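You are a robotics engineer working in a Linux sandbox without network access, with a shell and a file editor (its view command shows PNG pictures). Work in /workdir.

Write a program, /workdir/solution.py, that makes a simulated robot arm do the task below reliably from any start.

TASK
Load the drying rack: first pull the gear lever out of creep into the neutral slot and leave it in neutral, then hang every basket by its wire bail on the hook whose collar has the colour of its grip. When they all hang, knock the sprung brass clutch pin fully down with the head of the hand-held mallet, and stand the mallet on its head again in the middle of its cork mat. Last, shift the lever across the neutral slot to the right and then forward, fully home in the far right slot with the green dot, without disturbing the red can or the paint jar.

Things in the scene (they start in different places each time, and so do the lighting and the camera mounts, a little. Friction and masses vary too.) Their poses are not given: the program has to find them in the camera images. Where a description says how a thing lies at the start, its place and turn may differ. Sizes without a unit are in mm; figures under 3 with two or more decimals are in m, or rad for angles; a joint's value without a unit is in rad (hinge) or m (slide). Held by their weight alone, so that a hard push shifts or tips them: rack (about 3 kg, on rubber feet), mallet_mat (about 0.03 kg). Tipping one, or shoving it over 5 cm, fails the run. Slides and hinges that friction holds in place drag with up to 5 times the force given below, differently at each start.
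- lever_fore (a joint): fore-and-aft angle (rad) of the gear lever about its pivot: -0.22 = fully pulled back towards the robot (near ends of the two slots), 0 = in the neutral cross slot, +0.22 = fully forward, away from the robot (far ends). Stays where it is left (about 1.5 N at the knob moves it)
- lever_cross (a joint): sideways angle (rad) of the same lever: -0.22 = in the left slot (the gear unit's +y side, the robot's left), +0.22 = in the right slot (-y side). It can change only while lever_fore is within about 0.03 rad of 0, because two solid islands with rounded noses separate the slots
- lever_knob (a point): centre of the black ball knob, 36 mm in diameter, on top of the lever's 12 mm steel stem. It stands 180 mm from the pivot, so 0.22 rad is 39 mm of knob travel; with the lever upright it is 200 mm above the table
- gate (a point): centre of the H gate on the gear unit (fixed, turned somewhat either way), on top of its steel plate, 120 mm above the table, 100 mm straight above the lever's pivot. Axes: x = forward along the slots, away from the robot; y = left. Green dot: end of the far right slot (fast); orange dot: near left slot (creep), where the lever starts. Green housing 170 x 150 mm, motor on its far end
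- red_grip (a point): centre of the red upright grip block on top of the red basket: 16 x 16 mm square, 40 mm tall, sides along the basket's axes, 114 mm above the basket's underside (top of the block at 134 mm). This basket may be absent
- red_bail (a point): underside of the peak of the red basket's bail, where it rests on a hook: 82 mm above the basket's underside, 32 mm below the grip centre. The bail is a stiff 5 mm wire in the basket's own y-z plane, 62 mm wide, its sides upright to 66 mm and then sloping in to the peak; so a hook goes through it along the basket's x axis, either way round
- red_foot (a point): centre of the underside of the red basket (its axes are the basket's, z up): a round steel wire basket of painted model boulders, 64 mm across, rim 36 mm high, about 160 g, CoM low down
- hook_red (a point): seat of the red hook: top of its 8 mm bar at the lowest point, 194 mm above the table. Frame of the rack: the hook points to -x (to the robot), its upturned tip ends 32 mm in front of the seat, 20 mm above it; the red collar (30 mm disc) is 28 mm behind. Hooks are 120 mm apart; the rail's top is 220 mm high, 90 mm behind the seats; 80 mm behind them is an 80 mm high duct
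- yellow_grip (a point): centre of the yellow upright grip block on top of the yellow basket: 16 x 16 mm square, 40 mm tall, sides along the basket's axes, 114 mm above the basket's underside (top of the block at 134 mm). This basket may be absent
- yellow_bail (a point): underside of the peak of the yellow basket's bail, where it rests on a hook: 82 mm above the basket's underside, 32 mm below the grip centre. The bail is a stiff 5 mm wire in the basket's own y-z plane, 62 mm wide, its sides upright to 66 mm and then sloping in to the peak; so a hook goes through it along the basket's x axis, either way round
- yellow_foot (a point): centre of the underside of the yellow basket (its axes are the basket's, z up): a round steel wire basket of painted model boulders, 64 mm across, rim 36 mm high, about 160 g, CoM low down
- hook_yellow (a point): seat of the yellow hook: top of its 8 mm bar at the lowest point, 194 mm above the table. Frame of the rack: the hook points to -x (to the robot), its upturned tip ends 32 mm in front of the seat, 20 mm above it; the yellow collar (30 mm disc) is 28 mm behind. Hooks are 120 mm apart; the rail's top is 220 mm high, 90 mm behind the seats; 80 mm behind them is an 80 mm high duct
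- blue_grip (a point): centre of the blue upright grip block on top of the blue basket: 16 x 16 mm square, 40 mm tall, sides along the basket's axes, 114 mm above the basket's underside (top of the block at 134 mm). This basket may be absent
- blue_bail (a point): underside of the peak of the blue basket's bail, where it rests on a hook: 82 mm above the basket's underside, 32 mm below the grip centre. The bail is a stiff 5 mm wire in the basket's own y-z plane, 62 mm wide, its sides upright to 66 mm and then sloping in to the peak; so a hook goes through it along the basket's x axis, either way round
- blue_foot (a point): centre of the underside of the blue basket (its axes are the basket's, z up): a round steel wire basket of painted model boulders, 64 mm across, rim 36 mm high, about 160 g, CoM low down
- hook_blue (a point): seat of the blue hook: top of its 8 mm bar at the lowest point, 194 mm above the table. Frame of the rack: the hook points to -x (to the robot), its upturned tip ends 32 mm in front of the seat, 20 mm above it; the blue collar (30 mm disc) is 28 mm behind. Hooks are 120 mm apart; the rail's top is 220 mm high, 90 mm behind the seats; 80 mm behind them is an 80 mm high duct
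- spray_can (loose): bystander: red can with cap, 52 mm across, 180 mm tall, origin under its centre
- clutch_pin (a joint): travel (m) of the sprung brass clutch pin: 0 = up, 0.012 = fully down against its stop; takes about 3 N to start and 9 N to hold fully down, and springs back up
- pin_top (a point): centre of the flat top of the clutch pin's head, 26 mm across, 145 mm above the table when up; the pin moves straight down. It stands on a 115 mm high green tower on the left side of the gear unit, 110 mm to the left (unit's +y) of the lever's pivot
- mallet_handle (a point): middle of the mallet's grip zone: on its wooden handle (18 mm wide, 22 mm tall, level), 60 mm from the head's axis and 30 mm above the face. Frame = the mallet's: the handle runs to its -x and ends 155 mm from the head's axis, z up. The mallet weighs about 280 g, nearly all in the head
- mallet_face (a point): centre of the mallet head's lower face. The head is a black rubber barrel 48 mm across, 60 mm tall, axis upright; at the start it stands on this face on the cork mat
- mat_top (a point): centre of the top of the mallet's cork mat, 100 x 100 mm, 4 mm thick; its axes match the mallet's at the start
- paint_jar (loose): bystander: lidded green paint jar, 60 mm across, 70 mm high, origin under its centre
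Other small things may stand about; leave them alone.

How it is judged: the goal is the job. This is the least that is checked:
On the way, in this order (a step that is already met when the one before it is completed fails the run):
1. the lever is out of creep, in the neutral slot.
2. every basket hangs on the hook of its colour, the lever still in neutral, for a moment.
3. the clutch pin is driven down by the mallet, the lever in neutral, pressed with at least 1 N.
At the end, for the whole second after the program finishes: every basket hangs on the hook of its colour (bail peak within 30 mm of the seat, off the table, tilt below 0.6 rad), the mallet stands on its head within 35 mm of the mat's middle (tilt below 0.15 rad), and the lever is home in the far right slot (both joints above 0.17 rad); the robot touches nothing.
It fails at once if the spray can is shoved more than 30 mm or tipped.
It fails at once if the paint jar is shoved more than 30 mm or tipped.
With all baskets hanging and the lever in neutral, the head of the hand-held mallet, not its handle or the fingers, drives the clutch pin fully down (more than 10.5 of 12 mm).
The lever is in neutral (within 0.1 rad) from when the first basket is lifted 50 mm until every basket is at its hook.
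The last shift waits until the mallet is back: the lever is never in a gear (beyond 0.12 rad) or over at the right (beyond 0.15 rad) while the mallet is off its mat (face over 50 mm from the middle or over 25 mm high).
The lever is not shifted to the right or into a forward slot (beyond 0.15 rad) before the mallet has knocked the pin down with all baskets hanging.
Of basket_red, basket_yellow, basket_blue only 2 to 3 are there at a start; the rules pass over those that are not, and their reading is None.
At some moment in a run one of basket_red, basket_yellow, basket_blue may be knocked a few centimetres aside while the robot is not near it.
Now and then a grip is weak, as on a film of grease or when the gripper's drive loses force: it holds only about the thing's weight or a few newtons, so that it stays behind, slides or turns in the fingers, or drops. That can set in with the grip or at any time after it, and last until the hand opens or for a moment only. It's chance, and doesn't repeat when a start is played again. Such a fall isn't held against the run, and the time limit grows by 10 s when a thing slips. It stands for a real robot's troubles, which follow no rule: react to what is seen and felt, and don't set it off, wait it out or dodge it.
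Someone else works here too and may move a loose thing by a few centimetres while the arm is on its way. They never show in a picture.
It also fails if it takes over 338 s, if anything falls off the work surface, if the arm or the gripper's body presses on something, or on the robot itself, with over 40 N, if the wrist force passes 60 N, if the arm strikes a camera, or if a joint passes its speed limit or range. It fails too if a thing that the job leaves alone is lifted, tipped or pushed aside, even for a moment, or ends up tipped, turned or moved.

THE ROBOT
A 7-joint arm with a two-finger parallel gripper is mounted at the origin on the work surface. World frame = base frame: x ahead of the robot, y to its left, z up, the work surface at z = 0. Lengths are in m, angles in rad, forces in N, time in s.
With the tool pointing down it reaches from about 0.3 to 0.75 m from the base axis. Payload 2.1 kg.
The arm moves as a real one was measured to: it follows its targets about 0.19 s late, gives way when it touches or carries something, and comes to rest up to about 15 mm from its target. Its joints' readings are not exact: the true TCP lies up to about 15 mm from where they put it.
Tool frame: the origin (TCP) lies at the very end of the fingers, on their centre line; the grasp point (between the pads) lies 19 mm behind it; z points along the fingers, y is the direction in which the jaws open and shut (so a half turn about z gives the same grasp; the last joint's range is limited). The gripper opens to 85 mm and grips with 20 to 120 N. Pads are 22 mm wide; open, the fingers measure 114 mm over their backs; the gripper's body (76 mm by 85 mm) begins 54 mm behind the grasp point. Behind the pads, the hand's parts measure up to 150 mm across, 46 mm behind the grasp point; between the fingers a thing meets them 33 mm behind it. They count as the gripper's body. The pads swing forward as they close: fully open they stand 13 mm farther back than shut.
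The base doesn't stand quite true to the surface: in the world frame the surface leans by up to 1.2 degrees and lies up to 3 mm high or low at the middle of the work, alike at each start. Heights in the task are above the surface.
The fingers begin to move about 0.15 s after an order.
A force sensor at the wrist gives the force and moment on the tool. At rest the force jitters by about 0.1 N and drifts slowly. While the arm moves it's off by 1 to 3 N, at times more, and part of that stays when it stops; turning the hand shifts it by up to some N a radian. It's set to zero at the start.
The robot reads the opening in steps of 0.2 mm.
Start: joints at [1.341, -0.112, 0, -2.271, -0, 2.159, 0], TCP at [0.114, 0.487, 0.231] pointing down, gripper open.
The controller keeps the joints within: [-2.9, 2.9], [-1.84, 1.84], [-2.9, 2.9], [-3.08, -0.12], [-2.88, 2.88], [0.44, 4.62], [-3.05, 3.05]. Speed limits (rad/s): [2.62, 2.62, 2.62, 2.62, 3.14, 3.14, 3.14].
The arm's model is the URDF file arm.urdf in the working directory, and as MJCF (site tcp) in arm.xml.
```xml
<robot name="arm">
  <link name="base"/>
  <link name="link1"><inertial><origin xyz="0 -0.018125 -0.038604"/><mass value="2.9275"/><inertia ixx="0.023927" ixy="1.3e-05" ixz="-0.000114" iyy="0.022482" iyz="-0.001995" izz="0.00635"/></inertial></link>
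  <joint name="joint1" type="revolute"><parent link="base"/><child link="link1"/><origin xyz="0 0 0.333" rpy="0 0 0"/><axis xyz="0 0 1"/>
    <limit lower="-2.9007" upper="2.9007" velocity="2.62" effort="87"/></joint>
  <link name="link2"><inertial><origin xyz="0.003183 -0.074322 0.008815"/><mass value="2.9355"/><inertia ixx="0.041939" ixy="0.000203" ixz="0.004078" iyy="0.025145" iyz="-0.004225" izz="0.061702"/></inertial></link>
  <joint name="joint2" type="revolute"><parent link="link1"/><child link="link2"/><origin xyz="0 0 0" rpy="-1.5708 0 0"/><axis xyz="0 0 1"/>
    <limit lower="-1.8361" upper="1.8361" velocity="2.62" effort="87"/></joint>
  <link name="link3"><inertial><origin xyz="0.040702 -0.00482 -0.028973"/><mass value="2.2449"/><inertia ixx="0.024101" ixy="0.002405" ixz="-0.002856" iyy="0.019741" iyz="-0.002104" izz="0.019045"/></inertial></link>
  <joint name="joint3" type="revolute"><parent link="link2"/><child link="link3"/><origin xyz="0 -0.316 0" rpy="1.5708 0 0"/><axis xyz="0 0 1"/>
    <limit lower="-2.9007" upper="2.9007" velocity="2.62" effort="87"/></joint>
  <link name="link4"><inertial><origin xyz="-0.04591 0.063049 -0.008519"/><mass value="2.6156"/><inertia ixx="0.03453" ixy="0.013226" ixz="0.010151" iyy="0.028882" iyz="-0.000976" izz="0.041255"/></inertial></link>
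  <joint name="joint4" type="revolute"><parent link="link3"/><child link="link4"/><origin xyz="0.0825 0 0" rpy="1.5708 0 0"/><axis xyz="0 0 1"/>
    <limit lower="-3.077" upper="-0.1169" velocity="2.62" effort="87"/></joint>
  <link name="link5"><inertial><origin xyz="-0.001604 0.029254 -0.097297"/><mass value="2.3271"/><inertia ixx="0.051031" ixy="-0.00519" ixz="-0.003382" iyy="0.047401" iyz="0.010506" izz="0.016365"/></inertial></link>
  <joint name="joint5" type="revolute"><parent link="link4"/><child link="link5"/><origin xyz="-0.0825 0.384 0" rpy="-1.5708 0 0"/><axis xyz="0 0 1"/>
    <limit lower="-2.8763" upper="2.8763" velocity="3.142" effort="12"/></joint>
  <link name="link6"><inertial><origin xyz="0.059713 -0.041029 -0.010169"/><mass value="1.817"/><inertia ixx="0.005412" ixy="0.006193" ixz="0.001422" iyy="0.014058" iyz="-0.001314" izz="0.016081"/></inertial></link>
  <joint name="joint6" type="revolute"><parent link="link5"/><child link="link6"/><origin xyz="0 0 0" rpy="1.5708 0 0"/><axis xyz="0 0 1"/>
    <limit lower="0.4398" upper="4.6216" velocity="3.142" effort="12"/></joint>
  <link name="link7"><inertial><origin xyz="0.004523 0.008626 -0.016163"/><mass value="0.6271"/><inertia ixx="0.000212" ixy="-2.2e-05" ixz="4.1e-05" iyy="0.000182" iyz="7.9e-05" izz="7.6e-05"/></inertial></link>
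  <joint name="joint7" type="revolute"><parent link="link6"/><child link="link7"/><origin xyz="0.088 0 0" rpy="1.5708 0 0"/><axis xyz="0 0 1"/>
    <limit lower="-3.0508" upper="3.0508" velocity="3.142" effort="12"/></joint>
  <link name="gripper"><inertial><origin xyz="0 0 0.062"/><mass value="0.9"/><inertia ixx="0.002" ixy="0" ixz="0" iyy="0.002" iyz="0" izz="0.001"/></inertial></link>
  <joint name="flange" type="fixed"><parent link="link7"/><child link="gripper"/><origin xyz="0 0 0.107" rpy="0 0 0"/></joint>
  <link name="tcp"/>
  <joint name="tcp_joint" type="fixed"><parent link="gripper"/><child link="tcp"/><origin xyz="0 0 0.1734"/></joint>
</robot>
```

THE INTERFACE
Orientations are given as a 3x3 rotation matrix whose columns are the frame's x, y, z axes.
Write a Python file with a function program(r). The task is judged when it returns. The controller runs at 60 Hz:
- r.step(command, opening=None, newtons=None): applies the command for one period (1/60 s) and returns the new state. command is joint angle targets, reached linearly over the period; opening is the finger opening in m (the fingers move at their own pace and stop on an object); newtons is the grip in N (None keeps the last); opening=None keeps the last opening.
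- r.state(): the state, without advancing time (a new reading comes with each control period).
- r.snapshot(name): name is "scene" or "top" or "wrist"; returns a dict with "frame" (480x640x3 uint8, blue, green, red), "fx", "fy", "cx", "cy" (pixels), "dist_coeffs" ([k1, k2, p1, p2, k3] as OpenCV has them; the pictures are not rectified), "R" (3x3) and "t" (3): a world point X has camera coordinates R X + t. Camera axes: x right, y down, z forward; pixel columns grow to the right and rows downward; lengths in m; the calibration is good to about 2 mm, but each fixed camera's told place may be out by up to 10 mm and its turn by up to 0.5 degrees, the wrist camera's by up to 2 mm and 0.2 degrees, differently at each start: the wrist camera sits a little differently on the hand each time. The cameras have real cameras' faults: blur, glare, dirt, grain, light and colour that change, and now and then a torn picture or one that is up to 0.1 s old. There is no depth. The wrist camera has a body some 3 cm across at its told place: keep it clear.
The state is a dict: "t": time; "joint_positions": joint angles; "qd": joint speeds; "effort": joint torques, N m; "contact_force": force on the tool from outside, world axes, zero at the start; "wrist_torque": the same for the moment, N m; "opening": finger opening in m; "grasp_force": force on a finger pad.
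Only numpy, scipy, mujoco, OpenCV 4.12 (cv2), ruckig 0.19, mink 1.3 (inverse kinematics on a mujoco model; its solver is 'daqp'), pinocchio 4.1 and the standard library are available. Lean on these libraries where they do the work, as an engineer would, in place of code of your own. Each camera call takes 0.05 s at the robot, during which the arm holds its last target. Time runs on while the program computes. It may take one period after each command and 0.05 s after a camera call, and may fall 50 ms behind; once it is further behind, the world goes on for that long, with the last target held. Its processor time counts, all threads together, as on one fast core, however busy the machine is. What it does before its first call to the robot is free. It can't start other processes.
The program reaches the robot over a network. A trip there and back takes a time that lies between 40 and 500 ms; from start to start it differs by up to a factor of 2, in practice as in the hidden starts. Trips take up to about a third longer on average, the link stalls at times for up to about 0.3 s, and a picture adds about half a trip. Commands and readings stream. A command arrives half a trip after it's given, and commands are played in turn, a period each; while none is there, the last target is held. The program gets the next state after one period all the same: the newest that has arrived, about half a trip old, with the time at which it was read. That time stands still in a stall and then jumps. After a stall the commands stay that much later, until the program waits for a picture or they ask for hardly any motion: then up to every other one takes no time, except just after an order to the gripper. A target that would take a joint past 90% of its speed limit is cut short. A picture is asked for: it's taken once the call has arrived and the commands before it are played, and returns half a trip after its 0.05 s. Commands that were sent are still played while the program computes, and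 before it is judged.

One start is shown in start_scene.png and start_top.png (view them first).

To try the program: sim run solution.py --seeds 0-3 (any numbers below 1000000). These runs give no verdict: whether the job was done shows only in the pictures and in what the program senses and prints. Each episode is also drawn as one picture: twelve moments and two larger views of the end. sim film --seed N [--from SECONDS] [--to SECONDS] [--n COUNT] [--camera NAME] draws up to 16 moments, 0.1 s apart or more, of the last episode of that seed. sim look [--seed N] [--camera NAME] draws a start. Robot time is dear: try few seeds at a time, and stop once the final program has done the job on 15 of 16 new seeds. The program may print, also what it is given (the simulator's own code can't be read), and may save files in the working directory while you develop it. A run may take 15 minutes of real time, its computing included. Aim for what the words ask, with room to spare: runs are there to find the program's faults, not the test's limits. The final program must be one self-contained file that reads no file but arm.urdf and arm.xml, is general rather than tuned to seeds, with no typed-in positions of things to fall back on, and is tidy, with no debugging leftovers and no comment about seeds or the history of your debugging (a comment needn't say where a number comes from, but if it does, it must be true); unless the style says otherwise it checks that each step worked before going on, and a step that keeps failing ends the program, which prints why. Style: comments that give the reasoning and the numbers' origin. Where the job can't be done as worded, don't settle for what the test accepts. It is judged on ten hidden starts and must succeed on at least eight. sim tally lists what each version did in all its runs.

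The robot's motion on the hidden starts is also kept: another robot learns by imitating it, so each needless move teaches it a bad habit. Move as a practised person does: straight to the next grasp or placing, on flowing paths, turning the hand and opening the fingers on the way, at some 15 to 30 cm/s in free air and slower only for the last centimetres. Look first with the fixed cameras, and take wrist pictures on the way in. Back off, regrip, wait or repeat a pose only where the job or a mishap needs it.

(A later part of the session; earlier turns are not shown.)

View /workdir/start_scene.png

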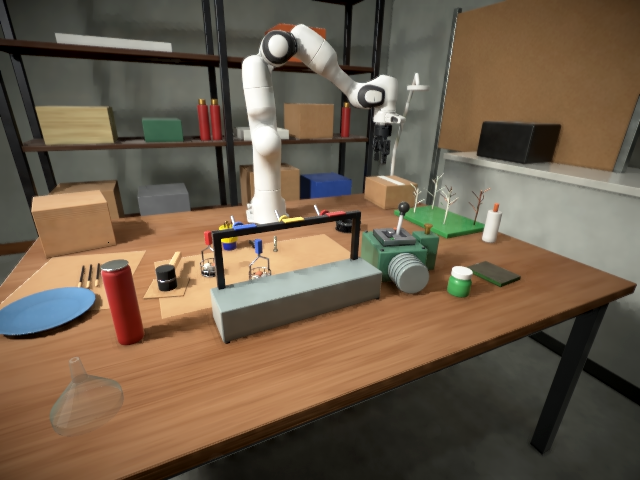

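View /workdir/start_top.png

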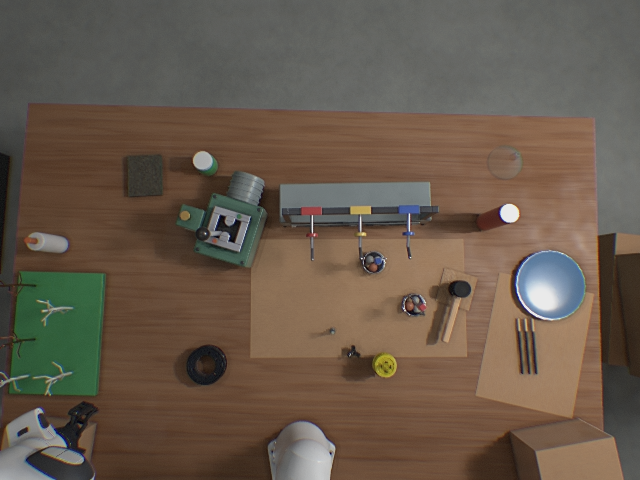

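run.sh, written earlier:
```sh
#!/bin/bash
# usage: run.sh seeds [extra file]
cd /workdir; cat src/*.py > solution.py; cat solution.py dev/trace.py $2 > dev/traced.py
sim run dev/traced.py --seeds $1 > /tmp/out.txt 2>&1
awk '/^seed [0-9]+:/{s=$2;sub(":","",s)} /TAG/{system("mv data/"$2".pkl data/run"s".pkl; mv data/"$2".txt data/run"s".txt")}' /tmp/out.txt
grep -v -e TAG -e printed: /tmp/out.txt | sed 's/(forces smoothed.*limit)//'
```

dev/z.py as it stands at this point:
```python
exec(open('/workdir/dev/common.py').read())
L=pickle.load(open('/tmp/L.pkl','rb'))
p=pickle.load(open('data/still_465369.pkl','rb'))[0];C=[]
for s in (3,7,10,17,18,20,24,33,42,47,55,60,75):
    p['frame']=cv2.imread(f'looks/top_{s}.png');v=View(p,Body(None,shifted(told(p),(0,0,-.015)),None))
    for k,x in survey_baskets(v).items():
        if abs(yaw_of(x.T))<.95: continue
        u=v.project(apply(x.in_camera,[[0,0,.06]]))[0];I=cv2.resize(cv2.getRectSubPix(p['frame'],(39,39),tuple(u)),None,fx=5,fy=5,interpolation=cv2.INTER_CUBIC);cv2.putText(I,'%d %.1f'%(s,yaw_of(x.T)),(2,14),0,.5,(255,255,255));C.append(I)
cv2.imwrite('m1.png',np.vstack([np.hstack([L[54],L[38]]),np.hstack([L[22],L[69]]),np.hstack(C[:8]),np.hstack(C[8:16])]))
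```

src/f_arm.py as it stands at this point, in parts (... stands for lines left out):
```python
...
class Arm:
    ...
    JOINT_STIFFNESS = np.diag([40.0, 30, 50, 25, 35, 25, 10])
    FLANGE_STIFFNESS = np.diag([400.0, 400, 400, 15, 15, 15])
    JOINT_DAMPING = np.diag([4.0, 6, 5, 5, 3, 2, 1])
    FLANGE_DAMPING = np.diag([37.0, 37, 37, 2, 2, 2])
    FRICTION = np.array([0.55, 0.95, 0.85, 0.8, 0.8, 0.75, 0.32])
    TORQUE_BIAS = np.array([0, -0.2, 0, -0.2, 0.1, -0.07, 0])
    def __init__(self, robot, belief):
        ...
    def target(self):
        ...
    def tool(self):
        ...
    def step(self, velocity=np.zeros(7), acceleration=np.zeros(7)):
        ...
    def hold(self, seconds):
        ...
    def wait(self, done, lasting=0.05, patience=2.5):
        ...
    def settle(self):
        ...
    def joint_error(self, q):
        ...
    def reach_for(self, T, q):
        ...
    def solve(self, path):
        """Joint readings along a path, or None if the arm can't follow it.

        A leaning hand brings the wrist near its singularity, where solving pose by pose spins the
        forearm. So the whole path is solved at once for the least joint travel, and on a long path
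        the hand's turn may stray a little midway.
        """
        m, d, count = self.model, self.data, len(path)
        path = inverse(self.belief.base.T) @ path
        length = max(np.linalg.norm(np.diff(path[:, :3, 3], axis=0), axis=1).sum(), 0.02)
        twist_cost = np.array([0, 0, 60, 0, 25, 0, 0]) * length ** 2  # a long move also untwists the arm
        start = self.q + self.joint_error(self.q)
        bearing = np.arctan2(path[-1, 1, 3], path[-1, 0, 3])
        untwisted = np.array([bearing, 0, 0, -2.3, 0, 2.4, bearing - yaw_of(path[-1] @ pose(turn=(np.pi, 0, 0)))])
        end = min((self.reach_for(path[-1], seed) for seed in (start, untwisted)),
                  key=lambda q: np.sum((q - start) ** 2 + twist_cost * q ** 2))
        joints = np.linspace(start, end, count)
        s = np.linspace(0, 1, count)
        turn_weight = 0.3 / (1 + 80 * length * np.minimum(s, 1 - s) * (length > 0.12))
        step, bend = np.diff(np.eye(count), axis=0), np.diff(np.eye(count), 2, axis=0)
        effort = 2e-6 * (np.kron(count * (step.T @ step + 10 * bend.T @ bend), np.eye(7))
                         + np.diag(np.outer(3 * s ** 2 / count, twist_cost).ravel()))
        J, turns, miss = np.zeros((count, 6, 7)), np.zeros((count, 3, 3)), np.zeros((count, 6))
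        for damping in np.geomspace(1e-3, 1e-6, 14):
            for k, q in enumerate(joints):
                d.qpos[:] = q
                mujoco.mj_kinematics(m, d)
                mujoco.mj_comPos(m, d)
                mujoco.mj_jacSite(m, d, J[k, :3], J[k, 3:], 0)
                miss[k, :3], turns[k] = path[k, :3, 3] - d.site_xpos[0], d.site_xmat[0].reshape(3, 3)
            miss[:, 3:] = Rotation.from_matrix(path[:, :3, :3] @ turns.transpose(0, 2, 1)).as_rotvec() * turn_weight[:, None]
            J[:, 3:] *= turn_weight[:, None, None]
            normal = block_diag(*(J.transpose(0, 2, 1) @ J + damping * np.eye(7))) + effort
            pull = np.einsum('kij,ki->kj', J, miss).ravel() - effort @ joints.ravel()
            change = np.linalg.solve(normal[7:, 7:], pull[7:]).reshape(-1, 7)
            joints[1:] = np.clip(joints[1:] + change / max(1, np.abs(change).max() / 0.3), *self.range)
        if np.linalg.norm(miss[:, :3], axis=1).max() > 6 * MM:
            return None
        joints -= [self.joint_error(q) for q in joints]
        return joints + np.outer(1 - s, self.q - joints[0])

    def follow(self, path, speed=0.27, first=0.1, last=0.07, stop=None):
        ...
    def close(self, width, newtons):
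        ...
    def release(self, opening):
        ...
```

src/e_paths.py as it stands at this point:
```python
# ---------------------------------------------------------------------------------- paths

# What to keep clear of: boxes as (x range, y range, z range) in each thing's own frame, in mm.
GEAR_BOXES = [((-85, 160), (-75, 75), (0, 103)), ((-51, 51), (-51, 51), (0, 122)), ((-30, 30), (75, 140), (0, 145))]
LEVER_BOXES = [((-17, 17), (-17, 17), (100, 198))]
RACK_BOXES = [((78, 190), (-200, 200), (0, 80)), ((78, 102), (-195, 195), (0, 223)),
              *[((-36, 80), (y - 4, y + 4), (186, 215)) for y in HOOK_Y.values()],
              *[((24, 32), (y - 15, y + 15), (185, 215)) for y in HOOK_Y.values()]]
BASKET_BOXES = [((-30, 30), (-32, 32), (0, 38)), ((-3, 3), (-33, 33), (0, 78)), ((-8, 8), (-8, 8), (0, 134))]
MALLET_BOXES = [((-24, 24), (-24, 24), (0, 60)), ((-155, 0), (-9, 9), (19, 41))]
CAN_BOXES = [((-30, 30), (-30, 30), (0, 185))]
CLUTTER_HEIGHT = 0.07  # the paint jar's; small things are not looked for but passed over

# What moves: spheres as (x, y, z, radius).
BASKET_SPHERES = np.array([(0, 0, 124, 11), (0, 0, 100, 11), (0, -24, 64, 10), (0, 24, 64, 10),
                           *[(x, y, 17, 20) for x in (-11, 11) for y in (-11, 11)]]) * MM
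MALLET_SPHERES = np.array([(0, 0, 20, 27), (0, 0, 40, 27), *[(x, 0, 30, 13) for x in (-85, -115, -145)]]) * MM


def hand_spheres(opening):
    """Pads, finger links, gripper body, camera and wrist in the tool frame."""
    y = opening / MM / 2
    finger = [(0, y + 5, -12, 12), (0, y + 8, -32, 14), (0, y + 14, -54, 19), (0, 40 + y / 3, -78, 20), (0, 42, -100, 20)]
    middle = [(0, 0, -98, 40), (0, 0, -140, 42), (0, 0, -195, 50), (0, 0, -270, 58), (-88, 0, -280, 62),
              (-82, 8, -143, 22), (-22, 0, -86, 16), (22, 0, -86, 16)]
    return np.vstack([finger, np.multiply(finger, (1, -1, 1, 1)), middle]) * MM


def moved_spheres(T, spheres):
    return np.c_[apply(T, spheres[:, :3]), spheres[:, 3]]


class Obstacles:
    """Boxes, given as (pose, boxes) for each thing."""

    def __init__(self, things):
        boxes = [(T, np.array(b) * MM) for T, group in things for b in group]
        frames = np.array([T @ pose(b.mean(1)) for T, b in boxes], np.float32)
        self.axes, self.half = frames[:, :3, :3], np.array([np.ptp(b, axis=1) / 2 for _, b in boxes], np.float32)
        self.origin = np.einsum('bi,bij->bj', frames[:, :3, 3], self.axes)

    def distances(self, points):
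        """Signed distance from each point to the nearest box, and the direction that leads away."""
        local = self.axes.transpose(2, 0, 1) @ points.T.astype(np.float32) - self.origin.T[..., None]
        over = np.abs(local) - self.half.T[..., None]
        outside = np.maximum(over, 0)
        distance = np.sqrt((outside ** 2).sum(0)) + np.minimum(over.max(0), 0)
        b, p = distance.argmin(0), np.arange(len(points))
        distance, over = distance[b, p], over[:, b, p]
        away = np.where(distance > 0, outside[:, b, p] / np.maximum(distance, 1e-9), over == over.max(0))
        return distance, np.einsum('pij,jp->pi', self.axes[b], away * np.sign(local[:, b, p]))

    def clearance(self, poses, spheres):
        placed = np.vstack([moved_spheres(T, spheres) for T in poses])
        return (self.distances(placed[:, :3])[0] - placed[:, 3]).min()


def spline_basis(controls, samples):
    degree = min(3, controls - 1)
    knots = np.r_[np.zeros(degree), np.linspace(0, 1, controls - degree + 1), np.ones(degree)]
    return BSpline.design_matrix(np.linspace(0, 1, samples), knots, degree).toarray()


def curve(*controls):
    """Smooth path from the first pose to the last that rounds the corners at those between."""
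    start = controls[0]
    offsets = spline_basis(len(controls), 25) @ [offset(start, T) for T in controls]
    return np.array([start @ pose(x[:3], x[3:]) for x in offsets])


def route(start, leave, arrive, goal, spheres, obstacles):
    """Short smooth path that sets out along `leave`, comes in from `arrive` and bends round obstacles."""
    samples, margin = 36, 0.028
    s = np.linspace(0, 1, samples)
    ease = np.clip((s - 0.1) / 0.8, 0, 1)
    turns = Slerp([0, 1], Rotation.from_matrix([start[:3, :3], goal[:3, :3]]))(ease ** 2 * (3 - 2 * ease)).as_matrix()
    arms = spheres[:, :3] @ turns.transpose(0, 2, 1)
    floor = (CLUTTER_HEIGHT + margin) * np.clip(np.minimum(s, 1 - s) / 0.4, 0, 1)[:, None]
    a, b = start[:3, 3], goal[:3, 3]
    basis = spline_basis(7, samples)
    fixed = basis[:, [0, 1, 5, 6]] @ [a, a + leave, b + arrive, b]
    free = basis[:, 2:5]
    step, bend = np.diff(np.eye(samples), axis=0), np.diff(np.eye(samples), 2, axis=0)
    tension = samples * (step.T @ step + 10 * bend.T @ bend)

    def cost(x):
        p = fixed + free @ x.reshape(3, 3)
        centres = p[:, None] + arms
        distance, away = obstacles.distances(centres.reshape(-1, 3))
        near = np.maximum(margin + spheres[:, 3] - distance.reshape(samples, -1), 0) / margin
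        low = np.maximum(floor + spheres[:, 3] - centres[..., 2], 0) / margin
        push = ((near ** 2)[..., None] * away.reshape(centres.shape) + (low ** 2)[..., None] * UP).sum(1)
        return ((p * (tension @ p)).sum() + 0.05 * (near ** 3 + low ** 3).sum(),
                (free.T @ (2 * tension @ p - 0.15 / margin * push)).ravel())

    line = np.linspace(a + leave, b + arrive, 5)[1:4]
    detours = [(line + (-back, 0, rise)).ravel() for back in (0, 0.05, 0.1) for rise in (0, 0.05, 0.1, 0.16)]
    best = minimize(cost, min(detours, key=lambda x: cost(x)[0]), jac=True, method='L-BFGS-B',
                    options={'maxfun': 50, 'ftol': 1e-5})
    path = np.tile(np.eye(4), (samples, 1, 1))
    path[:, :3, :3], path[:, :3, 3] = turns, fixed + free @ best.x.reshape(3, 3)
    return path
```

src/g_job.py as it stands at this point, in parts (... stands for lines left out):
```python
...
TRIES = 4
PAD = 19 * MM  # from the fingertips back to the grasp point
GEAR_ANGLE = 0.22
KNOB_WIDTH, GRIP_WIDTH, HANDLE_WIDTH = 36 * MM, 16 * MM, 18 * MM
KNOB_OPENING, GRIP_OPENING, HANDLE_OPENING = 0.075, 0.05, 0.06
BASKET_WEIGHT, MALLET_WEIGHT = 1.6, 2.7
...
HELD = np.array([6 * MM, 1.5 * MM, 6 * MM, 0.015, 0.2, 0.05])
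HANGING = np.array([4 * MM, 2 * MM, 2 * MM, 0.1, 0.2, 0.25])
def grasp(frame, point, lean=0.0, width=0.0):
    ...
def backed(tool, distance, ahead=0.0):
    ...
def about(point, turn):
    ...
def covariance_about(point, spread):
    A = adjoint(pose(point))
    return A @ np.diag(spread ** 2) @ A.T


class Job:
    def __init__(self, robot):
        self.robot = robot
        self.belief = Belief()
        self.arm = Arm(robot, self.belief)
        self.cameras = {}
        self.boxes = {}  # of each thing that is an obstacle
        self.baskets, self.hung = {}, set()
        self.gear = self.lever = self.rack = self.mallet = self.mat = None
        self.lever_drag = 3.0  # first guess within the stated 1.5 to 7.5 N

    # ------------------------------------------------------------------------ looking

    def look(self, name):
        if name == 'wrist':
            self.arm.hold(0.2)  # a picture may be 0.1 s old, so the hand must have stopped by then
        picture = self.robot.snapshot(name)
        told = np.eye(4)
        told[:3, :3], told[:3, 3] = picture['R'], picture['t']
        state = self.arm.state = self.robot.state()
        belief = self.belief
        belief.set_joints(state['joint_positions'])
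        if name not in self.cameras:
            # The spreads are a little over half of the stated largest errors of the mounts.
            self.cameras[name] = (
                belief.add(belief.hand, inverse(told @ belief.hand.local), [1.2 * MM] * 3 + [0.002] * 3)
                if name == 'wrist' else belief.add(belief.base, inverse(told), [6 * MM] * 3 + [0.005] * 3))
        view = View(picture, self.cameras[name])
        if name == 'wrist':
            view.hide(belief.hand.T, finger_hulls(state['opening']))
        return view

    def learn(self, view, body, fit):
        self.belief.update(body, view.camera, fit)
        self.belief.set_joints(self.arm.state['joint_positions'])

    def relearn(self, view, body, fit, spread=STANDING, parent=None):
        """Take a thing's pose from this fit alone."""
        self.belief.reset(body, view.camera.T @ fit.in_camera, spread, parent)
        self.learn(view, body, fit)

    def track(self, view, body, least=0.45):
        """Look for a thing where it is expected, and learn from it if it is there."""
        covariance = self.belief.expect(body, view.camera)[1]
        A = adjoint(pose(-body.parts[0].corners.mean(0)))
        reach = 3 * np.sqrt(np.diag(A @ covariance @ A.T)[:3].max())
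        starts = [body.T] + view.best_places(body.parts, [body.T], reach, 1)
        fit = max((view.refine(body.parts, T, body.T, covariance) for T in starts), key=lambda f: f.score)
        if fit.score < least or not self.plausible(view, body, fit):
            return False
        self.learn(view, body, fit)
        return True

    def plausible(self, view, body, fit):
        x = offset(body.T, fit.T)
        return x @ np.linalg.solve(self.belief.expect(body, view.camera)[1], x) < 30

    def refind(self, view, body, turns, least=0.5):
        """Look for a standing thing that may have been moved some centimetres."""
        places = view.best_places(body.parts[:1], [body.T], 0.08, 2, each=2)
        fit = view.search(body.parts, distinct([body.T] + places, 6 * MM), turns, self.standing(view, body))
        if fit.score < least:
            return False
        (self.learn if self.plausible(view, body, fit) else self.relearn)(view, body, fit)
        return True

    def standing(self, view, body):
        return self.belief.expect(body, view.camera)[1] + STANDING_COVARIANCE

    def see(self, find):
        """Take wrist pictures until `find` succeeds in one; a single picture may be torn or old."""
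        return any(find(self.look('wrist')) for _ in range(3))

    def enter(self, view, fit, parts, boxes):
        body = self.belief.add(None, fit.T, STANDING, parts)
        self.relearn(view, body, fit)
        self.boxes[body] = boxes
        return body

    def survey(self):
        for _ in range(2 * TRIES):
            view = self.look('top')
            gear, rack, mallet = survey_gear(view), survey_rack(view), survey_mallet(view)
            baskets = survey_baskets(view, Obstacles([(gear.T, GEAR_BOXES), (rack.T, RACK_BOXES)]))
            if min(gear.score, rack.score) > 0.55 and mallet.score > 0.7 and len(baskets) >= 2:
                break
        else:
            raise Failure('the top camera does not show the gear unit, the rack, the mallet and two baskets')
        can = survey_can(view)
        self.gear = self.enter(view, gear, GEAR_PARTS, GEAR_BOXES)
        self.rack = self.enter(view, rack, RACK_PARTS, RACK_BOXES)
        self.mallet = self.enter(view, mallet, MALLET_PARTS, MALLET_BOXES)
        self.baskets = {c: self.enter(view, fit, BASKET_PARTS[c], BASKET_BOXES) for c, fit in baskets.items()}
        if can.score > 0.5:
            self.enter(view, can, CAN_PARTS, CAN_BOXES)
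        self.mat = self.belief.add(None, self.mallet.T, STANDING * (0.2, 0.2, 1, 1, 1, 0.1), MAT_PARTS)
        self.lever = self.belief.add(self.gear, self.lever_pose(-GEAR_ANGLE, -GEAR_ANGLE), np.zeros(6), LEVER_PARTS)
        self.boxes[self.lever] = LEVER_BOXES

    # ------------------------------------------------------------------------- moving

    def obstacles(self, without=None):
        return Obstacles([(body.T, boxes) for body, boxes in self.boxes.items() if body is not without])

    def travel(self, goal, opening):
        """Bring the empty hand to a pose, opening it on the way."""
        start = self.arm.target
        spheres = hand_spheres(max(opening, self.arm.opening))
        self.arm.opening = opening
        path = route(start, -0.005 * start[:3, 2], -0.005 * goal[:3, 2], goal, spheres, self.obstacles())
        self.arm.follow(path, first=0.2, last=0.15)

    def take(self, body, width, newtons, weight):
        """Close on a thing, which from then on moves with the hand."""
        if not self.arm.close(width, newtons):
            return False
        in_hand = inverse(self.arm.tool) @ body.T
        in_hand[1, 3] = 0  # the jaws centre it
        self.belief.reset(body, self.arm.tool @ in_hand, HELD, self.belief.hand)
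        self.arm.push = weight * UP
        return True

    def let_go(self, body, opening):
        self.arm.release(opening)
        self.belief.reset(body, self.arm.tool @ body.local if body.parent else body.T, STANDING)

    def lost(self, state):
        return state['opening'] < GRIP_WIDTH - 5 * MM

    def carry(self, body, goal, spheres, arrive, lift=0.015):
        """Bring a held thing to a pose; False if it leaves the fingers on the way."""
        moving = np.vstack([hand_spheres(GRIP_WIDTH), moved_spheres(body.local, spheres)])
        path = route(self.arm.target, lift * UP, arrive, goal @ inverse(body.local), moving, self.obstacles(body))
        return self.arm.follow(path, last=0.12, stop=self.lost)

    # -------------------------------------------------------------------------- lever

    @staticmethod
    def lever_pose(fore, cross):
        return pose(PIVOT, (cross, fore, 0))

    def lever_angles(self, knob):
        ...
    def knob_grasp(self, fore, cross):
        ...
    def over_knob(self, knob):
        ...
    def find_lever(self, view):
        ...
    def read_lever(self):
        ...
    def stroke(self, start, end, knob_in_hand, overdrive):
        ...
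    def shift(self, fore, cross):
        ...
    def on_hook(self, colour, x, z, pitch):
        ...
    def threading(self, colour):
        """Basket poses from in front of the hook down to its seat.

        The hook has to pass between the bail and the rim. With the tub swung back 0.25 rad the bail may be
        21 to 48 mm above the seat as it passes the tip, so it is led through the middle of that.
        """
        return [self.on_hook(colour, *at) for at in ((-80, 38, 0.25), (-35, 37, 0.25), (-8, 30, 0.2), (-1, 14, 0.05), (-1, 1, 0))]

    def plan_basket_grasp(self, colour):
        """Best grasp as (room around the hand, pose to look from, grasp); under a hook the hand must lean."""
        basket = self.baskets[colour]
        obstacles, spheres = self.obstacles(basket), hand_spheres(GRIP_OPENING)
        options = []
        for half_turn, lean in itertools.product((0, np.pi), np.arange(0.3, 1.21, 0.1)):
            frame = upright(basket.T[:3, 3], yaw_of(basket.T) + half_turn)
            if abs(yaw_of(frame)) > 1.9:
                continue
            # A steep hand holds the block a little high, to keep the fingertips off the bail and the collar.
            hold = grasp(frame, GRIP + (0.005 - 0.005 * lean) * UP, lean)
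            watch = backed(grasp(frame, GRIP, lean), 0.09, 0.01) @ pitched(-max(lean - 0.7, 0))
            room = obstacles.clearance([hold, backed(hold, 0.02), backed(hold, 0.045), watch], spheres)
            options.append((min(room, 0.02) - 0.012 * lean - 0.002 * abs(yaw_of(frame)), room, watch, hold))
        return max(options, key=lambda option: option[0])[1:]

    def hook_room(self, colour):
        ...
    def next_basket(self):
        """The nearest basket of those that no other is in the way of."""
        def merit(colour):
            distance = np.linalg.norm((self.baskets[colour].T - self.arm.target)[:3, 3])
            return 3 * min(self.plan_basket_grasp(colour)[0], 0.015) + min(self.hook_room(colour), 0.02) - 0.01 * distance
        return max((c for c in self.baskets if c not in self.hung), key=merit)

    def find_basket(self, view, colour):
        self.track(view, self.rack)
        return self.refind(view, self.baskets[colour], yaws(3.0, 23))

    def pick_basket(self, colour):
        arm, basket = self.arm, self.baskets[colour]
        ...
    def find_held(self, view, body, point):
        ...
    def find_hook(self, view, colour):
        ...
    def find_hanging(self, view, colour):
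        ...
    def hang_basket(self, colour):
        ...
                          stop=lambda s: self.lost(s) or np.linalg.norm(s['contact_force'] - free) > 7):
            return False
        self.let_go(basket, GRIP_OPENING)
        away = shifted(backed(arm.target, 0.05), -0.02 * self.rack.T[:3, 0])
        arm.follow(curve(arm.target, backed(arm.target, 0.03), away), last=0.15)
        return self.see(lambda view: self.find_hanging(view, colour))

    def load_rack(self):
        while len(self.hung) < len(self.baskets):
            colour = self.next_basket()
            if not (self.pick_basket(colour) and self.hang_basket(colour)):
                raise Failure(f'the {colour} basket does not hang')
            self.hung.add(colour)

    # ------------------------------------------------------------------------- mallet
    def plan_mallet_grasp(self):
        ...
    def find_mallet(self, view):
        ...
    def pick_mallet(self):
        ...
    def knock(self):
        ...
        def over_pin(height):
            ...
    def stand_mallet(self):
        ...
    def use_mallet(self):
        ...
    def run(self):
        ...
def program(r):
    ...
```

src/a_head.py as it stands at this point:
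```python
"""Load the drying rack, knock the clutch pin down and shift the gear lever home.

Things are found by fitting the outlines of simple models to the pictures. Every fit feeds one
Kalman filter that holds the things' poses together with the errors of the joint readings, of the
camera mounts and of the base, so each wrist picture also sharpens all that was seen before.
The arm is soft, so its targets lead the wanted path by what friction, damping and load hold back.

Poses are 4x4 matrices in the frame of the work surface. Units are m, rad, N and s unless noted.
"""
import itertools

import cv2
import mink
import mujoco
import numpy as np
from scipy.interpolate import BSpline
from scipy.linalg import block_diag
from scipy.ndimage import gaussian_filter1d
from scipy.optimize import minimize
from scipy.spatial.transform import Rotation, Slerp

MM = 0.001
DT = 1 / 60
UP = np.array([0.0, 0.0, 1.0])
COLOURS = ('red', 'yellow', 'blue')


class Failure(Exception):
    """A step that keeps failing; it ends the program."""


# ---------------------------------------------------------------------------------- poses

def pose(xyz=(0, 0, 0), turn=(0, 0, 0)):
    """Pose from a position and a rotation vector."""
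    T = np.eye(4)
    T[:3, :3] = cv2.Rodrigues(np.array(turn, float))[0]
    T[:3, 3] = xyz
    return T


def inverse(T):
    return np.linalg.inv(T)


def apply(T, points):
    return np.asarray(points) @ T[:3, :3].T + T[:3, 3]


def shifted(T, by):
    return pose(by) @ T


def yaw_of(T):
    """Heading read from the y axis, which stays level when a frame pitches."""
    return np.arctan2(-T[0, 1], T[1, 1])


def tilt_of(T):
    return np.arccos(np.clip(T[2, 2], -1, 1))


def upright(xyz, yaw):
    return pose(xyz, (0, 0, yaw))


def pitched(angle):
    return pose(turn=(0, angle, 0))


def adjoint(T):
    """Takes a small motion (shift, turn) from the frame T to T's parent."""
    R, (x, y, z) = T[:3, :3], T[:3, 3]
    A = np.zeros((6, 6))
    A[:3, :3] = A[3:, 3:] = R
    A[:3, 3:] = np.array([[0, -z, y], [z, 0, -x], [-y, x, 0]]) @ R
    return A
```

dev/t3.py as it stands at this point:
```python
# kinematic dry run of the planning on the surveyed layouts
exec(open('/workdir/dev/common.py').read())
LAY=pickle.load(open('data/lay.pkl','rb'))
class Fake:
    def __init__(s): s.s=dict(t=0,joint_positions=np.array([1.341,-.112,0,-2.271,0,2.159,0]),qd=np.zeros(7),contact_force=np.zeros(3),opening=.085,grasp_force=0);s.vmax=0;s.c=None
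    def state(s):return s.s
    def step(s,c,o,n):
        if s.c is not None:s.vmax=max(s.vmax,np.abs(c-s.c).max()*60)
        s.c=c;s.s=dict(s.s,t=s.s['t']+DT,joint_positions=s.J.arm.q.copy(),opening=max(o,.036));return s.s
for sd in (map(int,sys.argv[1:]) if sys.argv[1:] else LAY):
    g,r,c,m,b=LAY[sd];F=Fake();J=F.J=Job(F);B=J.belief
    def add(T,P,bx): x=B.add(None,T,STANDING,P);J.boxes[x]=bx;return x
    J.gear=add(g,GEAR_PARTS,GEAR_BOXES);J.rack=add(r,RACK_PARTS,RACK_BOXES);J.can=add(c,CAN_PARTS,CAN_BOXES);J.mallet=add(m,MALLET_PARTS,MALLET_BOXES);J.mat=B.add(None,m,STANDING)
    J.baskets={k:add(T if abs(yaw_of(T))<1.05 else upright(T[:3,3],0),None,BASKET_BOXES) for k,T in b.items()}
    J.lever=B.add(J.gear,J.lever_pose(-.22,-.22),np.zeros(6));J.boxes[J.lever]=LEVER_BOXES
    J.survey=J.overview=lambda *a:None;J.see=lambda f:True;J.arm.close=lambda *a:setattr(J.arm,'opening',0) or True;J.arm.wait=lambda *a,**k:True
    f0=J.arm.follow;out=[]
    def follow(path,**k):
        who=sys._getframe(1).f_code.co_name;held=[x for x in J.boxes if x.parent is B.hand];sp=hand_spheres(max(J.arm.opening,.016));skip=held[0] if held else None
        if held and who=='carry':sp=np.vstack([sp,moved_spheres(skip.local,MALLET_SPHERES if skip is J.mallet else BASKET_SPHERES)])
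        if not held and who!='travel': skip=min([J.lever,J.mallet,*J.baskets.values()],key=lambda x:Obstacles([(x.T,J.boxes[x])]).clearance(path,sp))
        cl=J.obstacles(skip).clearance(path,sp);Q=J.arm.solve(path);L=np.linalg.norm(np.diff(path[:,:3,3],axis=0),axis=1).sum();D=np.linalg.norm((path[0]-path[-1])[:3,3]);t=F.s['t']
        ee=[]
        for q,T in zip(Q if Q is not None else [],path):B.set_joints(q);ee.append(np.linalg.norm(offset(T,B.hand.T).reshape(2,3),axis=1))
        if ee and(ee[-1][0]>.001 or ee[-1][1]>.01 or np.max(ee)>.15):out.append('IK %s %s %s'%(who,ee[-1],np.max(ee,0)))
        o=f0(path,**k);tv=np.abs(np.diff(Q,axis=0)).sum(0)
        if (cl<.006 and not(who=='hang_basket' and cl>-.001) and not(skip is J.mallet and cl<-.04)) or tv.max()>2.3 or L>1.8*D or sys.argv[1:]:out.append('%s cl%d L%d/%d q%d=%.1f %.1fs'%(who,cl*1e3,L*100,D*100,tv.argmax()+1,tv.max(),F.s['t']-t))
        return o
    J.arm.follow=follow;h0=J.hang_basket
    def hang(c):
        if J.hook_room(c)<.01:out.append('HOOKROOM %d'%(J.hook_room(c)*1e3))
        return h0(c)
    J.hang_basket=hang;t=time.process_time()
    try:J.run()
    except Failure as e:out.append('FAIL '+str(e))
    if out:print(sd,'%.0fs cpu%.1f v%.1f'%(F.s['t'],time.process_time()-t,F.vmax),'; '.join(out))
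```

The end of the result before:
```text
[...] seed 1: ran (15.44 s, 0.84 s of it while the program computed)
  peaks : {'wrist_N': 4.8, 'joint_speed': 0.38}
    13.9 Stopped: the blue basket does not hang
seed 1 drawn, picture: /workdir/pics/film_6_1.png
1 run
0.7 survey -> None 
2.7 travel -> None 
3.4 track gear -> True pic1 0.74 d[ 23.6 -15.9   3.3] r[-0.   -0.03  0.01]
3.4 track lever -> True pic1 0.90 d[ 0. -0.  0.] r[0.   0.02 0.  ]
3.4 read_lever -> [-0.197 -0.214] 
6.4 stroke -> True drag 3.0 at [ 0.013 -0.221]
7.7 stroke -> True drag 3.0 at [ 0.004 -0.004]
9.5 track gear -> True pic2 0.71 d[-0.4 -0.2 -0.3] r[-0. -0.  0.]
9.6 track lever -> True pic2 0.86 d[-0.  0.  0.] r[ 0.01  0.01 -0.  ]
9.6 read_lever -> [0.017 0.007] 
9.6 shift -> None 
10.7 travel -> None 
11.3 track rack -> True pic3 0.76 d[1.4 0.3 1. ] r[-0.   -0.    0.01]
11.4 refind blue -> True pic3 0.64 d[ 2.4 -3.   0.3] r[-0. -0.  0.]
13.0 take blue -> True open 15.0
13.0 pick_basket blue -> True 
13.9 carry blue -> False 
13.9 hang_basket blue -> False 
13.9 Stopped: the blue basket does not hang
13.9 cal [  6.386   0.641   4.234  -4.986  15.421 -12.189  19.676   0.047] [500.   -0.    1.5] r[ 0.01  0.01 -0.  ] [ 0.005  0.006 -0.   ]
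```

```bash
cd /workdir; cat > dev/lg.py <<'E'
exec(open('/workdir/dev/common.py').read())
log,pics=pickle.load(open('data/run%s.pkl'%sys.argv[1],'rb'));a,b,k=float(sys.argv[2]),float(sys.argv[3]),int(sys.argv[4]);B=Belief()
def P(q):B.set_joints(q);return (B.hand.T[:3,3]*1e3).round(1)
for c,s,q in [l for l in log if a<=l[1]['t']<=b][::k]:print('%.2f'%s['t'],P(q),P(s['joint_positions']),s['contact_force'].round(1),'%.1f %.0f'%(s['opening']*1e3,s['grasp_force']))
E
python dev/lg.py 1 12 14 5; sim film --seed 1 --from 12.6 --to 14.6 --n 8 --camera wrist
```

```text
12.01 [535.1  -6.2 123.5] [527.4   0.3 169.1] [-6.6  2.1 -0.2] 50.0 0
12.10 [537.4  -7.8 114.1] [529.9  -1.9 153.1] [-6.1  3.5 -1.8] 50.0 0
12.18 [539.1  -8.9 107.3] [531.9  -3.7 139.7] [-7.8  3.  -1.4] 50.0 0
12.27 [539.9  -9.5 103.9] [534.4  -5.9 126.3] [-7.3  3.2 -1.9] 50.0 0
12.34 [540.1  -9.6 103.2] [536.5  -7.4 117.8] [-6.8  2.3 -1.6] 50.0 0
12.43 [540.1  -9.6 103.2] [538.7  -8.7 110.6] [-7.3  2.5 -1. ] 50.0 0
12.52 [540.1  -9.6 103.2] [540.1  -9.6 106.1] [-7.5  3.  -0.7] 50.0 0
12.59 [540.1  -9.6 103.2] [540.5  -9.8 104.7] [-7.2  3.4 -0.8] 50.0 0
12.65 [540.1  -9.6 103.2] [540.7  -9.9 104.2] [-7.4  3.1 -0.5] 50.0 0
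12.70 [540.1  -9.6 103.2] [540.9 -10.  103.8] [-7.5  3.  -0.4] 50.0 0
12.82 [540.1  -9.6 103.2] [541.  -10.  103.3] [-7.3  3.  -0.8] 40.5 0
12.87 [540.1  -9.6 103.2] [541.1 -10.1 103.2] [-7.4  3.  -0.9] 32.9 0
13.00 [540.1  -9.6 103.2] [541.7  -9.8 103.5] [-8.2  2.1 -3.3] 15.0 79
13.09 [540.1  -9.6 103.2] [541.8 -10.  103.3] [-7.4  3.1 -0.5] 15.0 79
13.18 [540.1  -9.8 104.6] [541.8 -10.  103.3] [-7.5  2.9 -0.7] 15.0 79
13.26 [540.5 -11.1 110.5] [541.9 -10.  103.1] [-7.4  2.9 -1.8] 15.4 42
13.35 [541.5 -14.8 121.9] [542.  -10.  103.1] [-7.5  2.9 -1.8] 15.9 10
13.43 [543.2 -21.7 137.2] [542.7 -10.  103.9] [-7.3  2.7 -2.8] 15.9 9
13.52 [545.3 -30.8 153.9] [543.9 -11.1 109.2] [-7.4  3.4 -3.2] 15.9 8
13.57 [547.4 -40.2 168.7] [544.7 -13.  116.2] [-7.7  3.3 -2.7] 15.9 6
13.64 [549.4 -49.1 180.5] [546.1 -16.9 127.3] [-7.2  3.9 -2.9] 15.7 5
13.75 [551.4 -57.7 190.1] [549.3 -27.3 149.4] [-6.5  2.9 -0.6] 6.3 0
13.83 [552.8 -64.  196.1] [551.7 -36.9 165.7] [-6.5  2.4 -1.1] 0.0 0
13.88 [553.4 -66.8 198.6] [553.  -42.6 174.1] [-6.7  1.7 -0.1] 0.0 0
picture: /workdir/pics/part_0_1.png
```

```bash
cd /workdir; export OMP_NUM_THREADS=1; python - <<'E'
f='src/f_arm.py';s=open(f).read()
s=s.replace("        for damping in np.geomspace(1e-3, 1e-6, 14):","        # Light damping lets the spare freedom move; the heavier last rounds then close the error.\n        for damping in (*np.geomspace(1e-3, 3e-6, 14), 3e-5, 1e-4, 3e-4, 3e-4):")
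open(f,'w').write(s)
f='src/e_paths.py';s=open(f).read()
s=s.replace("CLUTTER_HEIGHT =","FOLDED = 0.36  # nearer to the base axis than this the elbow has to fold up tight\nCLUTTER_HEIGHT =")
s=s.replace("""        return ((p * (tension @ p)).sum() + 0.05 * (near ** 3 + low ** 3).sum(),""","""        radius = np.linalg.norm(p[:, :2], axis=1, keepdims=True)
        cramped = np.maximum(FOLDED - radius, 0) / margin
        push[:, :2] += 0.05 * cramped ** 2 * p[:, :2] / radius
        return ((p * (tension @ p)).sum() + 0.05 * ((near ** 3 + low ** 3).sum() + 0.05 * (cramped ** 3).sum()),""")
open(f,'w').write(s)
f='src/g_job.py';s=open(f).read()
a=s.index("    def plan_basket_grasp(");b=s.index("    def find_basket(")
s=s[:a]+'''    def plan_basket_grasp(self, colour, obstacles=None):
        """Best grasp as (room around the hand, pose to look from, grasp); under a hook the hand must lean."""
        basket = self.baskets[colour]
        obstacles, spheres = obstacles or self.obstacles(basket), hand_spheres(GRIP_OPENING)
        options = []
        for half_turn, lean in itertools.product((0, np.pi), np.arange(0.3, 1.21, 0.1)):
            frame = upright(basket.T[:3, 3], yaw_of(basket.T) + half_turn)
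            if abs(yaw_of(frame)) > 1.9:
                continue
            # An upright hand holds the block a little high, to keep the fingertips off the bail and the collar.
            hold = grasp(frame, GRIP + (0.005 - 0.005 * lean) * UP, lean)
            watch = backed(grasp(frame, GRIP, lean), 0.09, 0.01) @ pitched(-max(lean - 0.8, 0) / 2)
            room = obstacles.clearance([hold, backed(hold, 0.02), backed(hold, 0.045), watch], spheres)
            options.append((min(room, 0.016) - 0.015 * lean - 0.002 * abs(yaw_of(frame)), room, watch, hold))
        return max(options, key=lambda option: option[0])[1:]

    def best_order(self, colours):
        """Order that leaves the most room at its tightest step, as (that room, first colour).

        A basket on the table may stand in the way of a grasp or under a hook, and one that hangs
        may shut in another that stands below the rack.
        """
        fixed = [(b.T, boxes) for b, boxes in self.boxes.items() if b not in self.baskets.values()]

        @functools.cache
        def room(colour, later):
            standing = [(self.baskets[c].T, BASKET_BOXES) for c in later]
            hanging = [(self.on_hook(c, 0, 0, 0), BASKET_BOXES) for c in (self.hung | set(colours)) - later - {colour}]
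            at_hook = Obstacles(standing).clearance(self.threading(colour), BASKET_SPHERES) if later else np.inf
            return min(self.plan_basket_grasp(colour, Obstacles(fixed + standing + hanging))[0], at_hook - 0.004, 0.016)

        def merit(order):
            rooms = [room(c, frozenset(order[k + 1:])) for k, c in enumerate(order)]
            origins = [self.arm.target] + [self.on_hook(c, 0, 0, 0) for c in order]
            way = sum(np.linalg.norm((self.baskets[c].T - T)[:3, 3]) for c, T in zip(order, origins))
            return min(rooms) + 0.1 * sum(rooms) - 0.002 * way, min(rooms), order[0]

        return max(map(merit, itertools.permutations(colours)))[1:]

    def next_basket(self):
        """Which basket to take, and whether it must first be set aside because they block each other."""
        left = [c for c in self.baskets if c not in self.hung]
        room, first = self.best_order(left)
        if room < 2 * MM and len(left) > 1:
            freed, aside = max((min(self.plan_basket_grasp(c)[0], self.best_order([o for o in left if o != c])[0]), c)
                               for c in left)
            if freed > room + 3 * MM:
                return aside, True
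        return first, False

'''+s[b:]
open(f,'w').write(s)
f='src/a_head.py';s=open(f).read();open(f,'w').write(s.replace("import itertools","import functools\nimport itertools"))
f='src/g_job.py';s=open(f).read()
s=s.replace("""            colour = self.next_basket()
            if not (self.pick_basket(colour) and self.hang_basket(colour)):
                raise Failure(f'the {colour} basket does not hang')
            self.hung.add(colour)
""","""            colour, aside = self.next_basket()
            tries[colour] += 1
            if tries[colour] > TRIES:
                raise Failure(f'the {colour} basket does not get onto its hook')
            basket = self.baskets[colour]
            if self.pick_basket(colour) and not aside and self.hang_basket(colour):
                self.hung.add(colour)
            elif self.holds(basket):
                self.set_down(basket, self.free_place(basket, BASKET_SPHERES), BASKET_SPHERES, GRIP_OPENING)
""").replace("""    def load_rack(self):
""","""    def load_rack(self):
        tries = dict.fromkeys(COLOURS, 0)
""")
s=s.replace("""    # -------------------------------------------------------------------------- lever
""","""    def holds(self, body):
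        return body.parent is self.belief.hand and not self.lost(self.arm.state)

    def free_place(self, body, spheres):
        \"\"\"A clear place near the hand, facing as the rack does, in the band of the table where the baskets stood.\"\"\"
        obstacles = self.obstacles(body)
        spheres = np.vstack([spheres, moved_spheres(grasp(np.eye(4), GRIP, 0.3), hand_spheres(GRIP_OPENING)),
                             moved_spheres(inverse(body.local), hand_spheres(GRIP_OPENING))])
        places = [upright((x, y, 0), yaw_of(self.rack.T)) for x in np.arange(0.4, 0.6, 0.03) for y in np.arange(-0.3, 0.3, 0.03)]
        return max(places, key=lambda T: min(obstacles.clearance([T], spheres), 0.06) - 0.08 * np.linalg.norm((T - body.T)[:2, 3]))

    def set_down(self, body, place, spheres, opening):
        if self.carry(body, shifted(place, 1 * MM * UP), spheres, 0.02 * UP, last=0.04):
            self.let_go(body, opening)
            self.arm.follow(curve(self.arm.target, backed(self.arm.target, 0.06)), last=0.2)

    # -------------------------------------------------------------------------- lever
""").replace("arrive, lift=0.015):","arrive, lift=0.015, last=0.12):").replace("last=0.12, stop=self.lost","last=last, stop=self.lost")
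open(f,'w').write(s)
s=open('dev/t3.py').read()
s=s.replace("        if J.hook_room(c)<.01:out.append('HOOKROOM %d'%(J.hook_room(c)*1e3))\n","").replace("J.hang_basket=hang;","sd0=J.set_down;J.set_down=lambda *a:(out.append('ASIDE') if a[0] is not J.mallet else 0,sd0(*a))[1];")
open('dev/t3.py','w').write(s)
E
python dev/t3.py | cut -c1-260; dev/run.sh 1; cat data/run1.txt | tail -n +12
```

```text
0 16s cpu0.8 v1.4 FAIL the path leaves the reach of the arm
3 5s cpu0.3 v1.4 FAIL the path leaves the reach of the arm
4 5s cpu0.3 v1.3 FAIL the path leaves the reach of the arm
5 11s cpu0.5 v1.7 FAIL the path leaves the reach of the arm
9 6s cpu0.3 v1.3 FAIL the path leaves the reach of the arm
11 12s cpu0.6 v1.3 FAIL the path leaves the reach of the arm
21 12s cpu0.7 v1.7 FAIL the path leaves the reach of the arm
23 5s cpu0.3 v1.4 FAIL the path leaves the reach of the arm
26 39s cpu1.4 v1.4 travel cl28 L24/23 q7=2.6 2.7s
31 8s cpu0.4 v1.4 FAIL the path leaves the reach of the arm
40 5s cpu0.3 v1.4 FAIL the path leaves the reach of the arm
46 6s cpu0.3 v1.4 FAIL the path leaves the reach of the arm
50 48s cpu1.9 v1.7 carry cl2 L26/23 q6=0.8 1.8s
62 5s cpu0.4 v1.3 FAIL the path leaves the reach of the arm
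64 43s cpu1.5 v1.5 travel cl25 L44/43 q7=2.7 3.1s; travel cl34 L23/23 q7=2.5 2.7s
66 47s cpu1.8 v1.6 IK travel [0. 0.] [0.001 0.192]
67 5s cpu0.3 v1.4 FAIL the path leaves the reach of the arm
69 6s cpu0.4 v1.3 FAIL the path leaves the reach of the arm
77 5s cpu0.4 v1.3 FAIL the path leaves the reach of the arm
seed 1: ran (68.47 s, 2.7 s of it while the program computed)
  peaks : {'wrist_N': 19.43, 'joint_speed': 0.4}; upsets: ['basket_yellow knocked at 34.6 s']
    67.0 DONE
seed 1 drawn, picture: /workdir/pics/film_7_1.png
1 run
12.2 travel -> None 
12.7 track rack -> False pic3 0.21 d[0. 0. 0.] r[0. 0. 0.]
12.9 refind yellow -> True pic3 0.69 d[ 3.3 -3.9  1. ] r[-0.    0.   -1.01]
14.2 travel -> None 
14.8 track rack -> False pic4 0.20 d[-0.  0.  0.] r[0. 0. 0.]
14.9 refind yellow -> True pic4 0.67 d[-0.5 -2.3 -0.1] r[-0.   -0.   -0.01]
16.6 take yellow -> True open 15.0
16.6 pick_basket yellow -> True 
18.0 carry yellow -> True 
18.7 find_held yellow -> True pic5 0.58 d[ 3.1 -1.  -1.7] r[-0.    0.01 -0.06]
18.7 track rack -> False pic5 0.44 d[ 0.  0. -0.] r[0. 0. 0.]
21.9 track rack -> True pic6 0.53 d[5.2 2.7 1.7] r[-0.    0.    0.01]
21.9 find_hanging yellow -> True pic6 0.58 bail [ 0.3 -1.7  0.7] r[-0.01  0.01 -0.04]
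21.9 hang_basket yellow -> True 
23.4 travel -> None 
23.9 track rack -> True pic7 0.77 d[-0.2  0.2 -0.2] r[-0.  0.  0.]
24.0 refind blue -> True pic7 0.63 d[-0.  -3.1 -0. ] r[-0. -0.  0.]
25.7 take blue -> True open 15.0
25.7 pick_basket blue -> True 
27.4 carry blue -> True 
28.1 find_held blue -> True pic8 0.66 d[ 2.3 -1.  -1.2] r[ 0.    0.02 -0.03]
28.1 track rack -> True pic8 0.48 d[ 0.3 -0.9 -0.8] r[-0.  0.  0.]
31.3 track rack -> True pic9 0.57 d[-0.  -0.1  0.4] r[0. 0. 0.]
31.3 find_hanging blue -> True pic9 0.63 bail [-0.4 -1.   0.9] r[-0.01  0.01 -0.  ]
31.3 hang_basket blue -> True 
32.5 travel -> None 
33.0 track rack -> False pic10 0.32 d[ 0.  0. -0.] r[0. 0. 0.]
33.1 refind red -> True pic10 0.69 d[-0.8 -0.4  0.1] r[-0.   -0.    0.08]
34.8 take red -> True open 14.8
34.8 pick_basket red -> True 
36.9 carry red -> True 
37.5 find_held red -> True pic11 0.57 d[ 1.4 -0.9 -0.9] r[-0.    0.   -0.03]
37.5 track rack -> True pic11 0.50 d[ 0.1 -0.7  0.5] r[-0.  0. -0.]
41.0 track rack -> True pic12 0.58 d[-0.2 -0.4  0.4] r[-0.  0.  0.]
41.0 find_hanging red -> True pic12 0.65 bail [-0.6 -0.1  0.3] r[-0.01 -0.    0.02]
41.0 hang_basket red -> True 
43.3 travel -> None 
43.9 refind mallet -> True pic13 0.88 d[-1.6 -1.1  0.2] r[-0.    0.   -0.01]
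43.9 track mat -> True pic13 0.68 d[  5.6 -16.2   0.2] r[-0.    0.    0.04]
45.7 take mallet -> True open 16.1
45.7 pick_mallet -> True 
49.0 carry mallet -> True 
49.7 find_held mallet -> True pic14 0.95 d[-1.7 -0.9  3.8] r[ 0.  0. -0.]
50.9 knock -> True face [ 0.3 -1.7 -9.4] r[-0. -0. -0.] F[-13.507  -4.035  16.511]
54.4 carry mallet -> True 
55.0 find_held mallet -> True pic15 0.81 d[-0.5  0.2  0.4] r[-0.   -0.03 -0.  ]
57.8 refind mallet -> True pic16 0.89 d[2.9 0.6 0.1] r[ 0. -0.  0.]
57.8 track mat -> True pic16 0.63 d[ 1.1 -0.2  0.1] r[ 0. -0. -0.]
57.8 stand_mallet -> True [1.8 0.8 0. ] r[0. 0. 0.]
60.3 travel -> None 
60.9 track gear -> True pic17 0.73 d[-0.1  0.1 -0.3] r[ 0. -0.  0.]
61.0 track lever -> True pic17 0.86 d[-0.  0.  0.] r[-0. -0. -0.]
61.0 read_lever -> [0.013 0.009] 
63.9 stroke -> True drag 3.0 at [0.007 0.218]
65.2 stroke -> True drag 3.0 at [0.224 0.212]
66.9 track gear -> True pic18 0.71 d[-0.2 -0.1 -0.2] r[-0. -0.  0.]
67.0 track lever -> True pic18 0.90 d[ 0. -0. -0.] r[ 0. -0.  0.]
67.0 read_lever -> [0.218 0.22 ] 
67.0 shift -> None 
67.0 DONE
67.0 cal [ 2.835 -0.284  5.084 -1.723 20.088 -0.397 12.167  0.232] [500.   -0.    2.4] r[ 0.    0.01 -0.  ] [ 0.003  0.007 -0.   ]
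```

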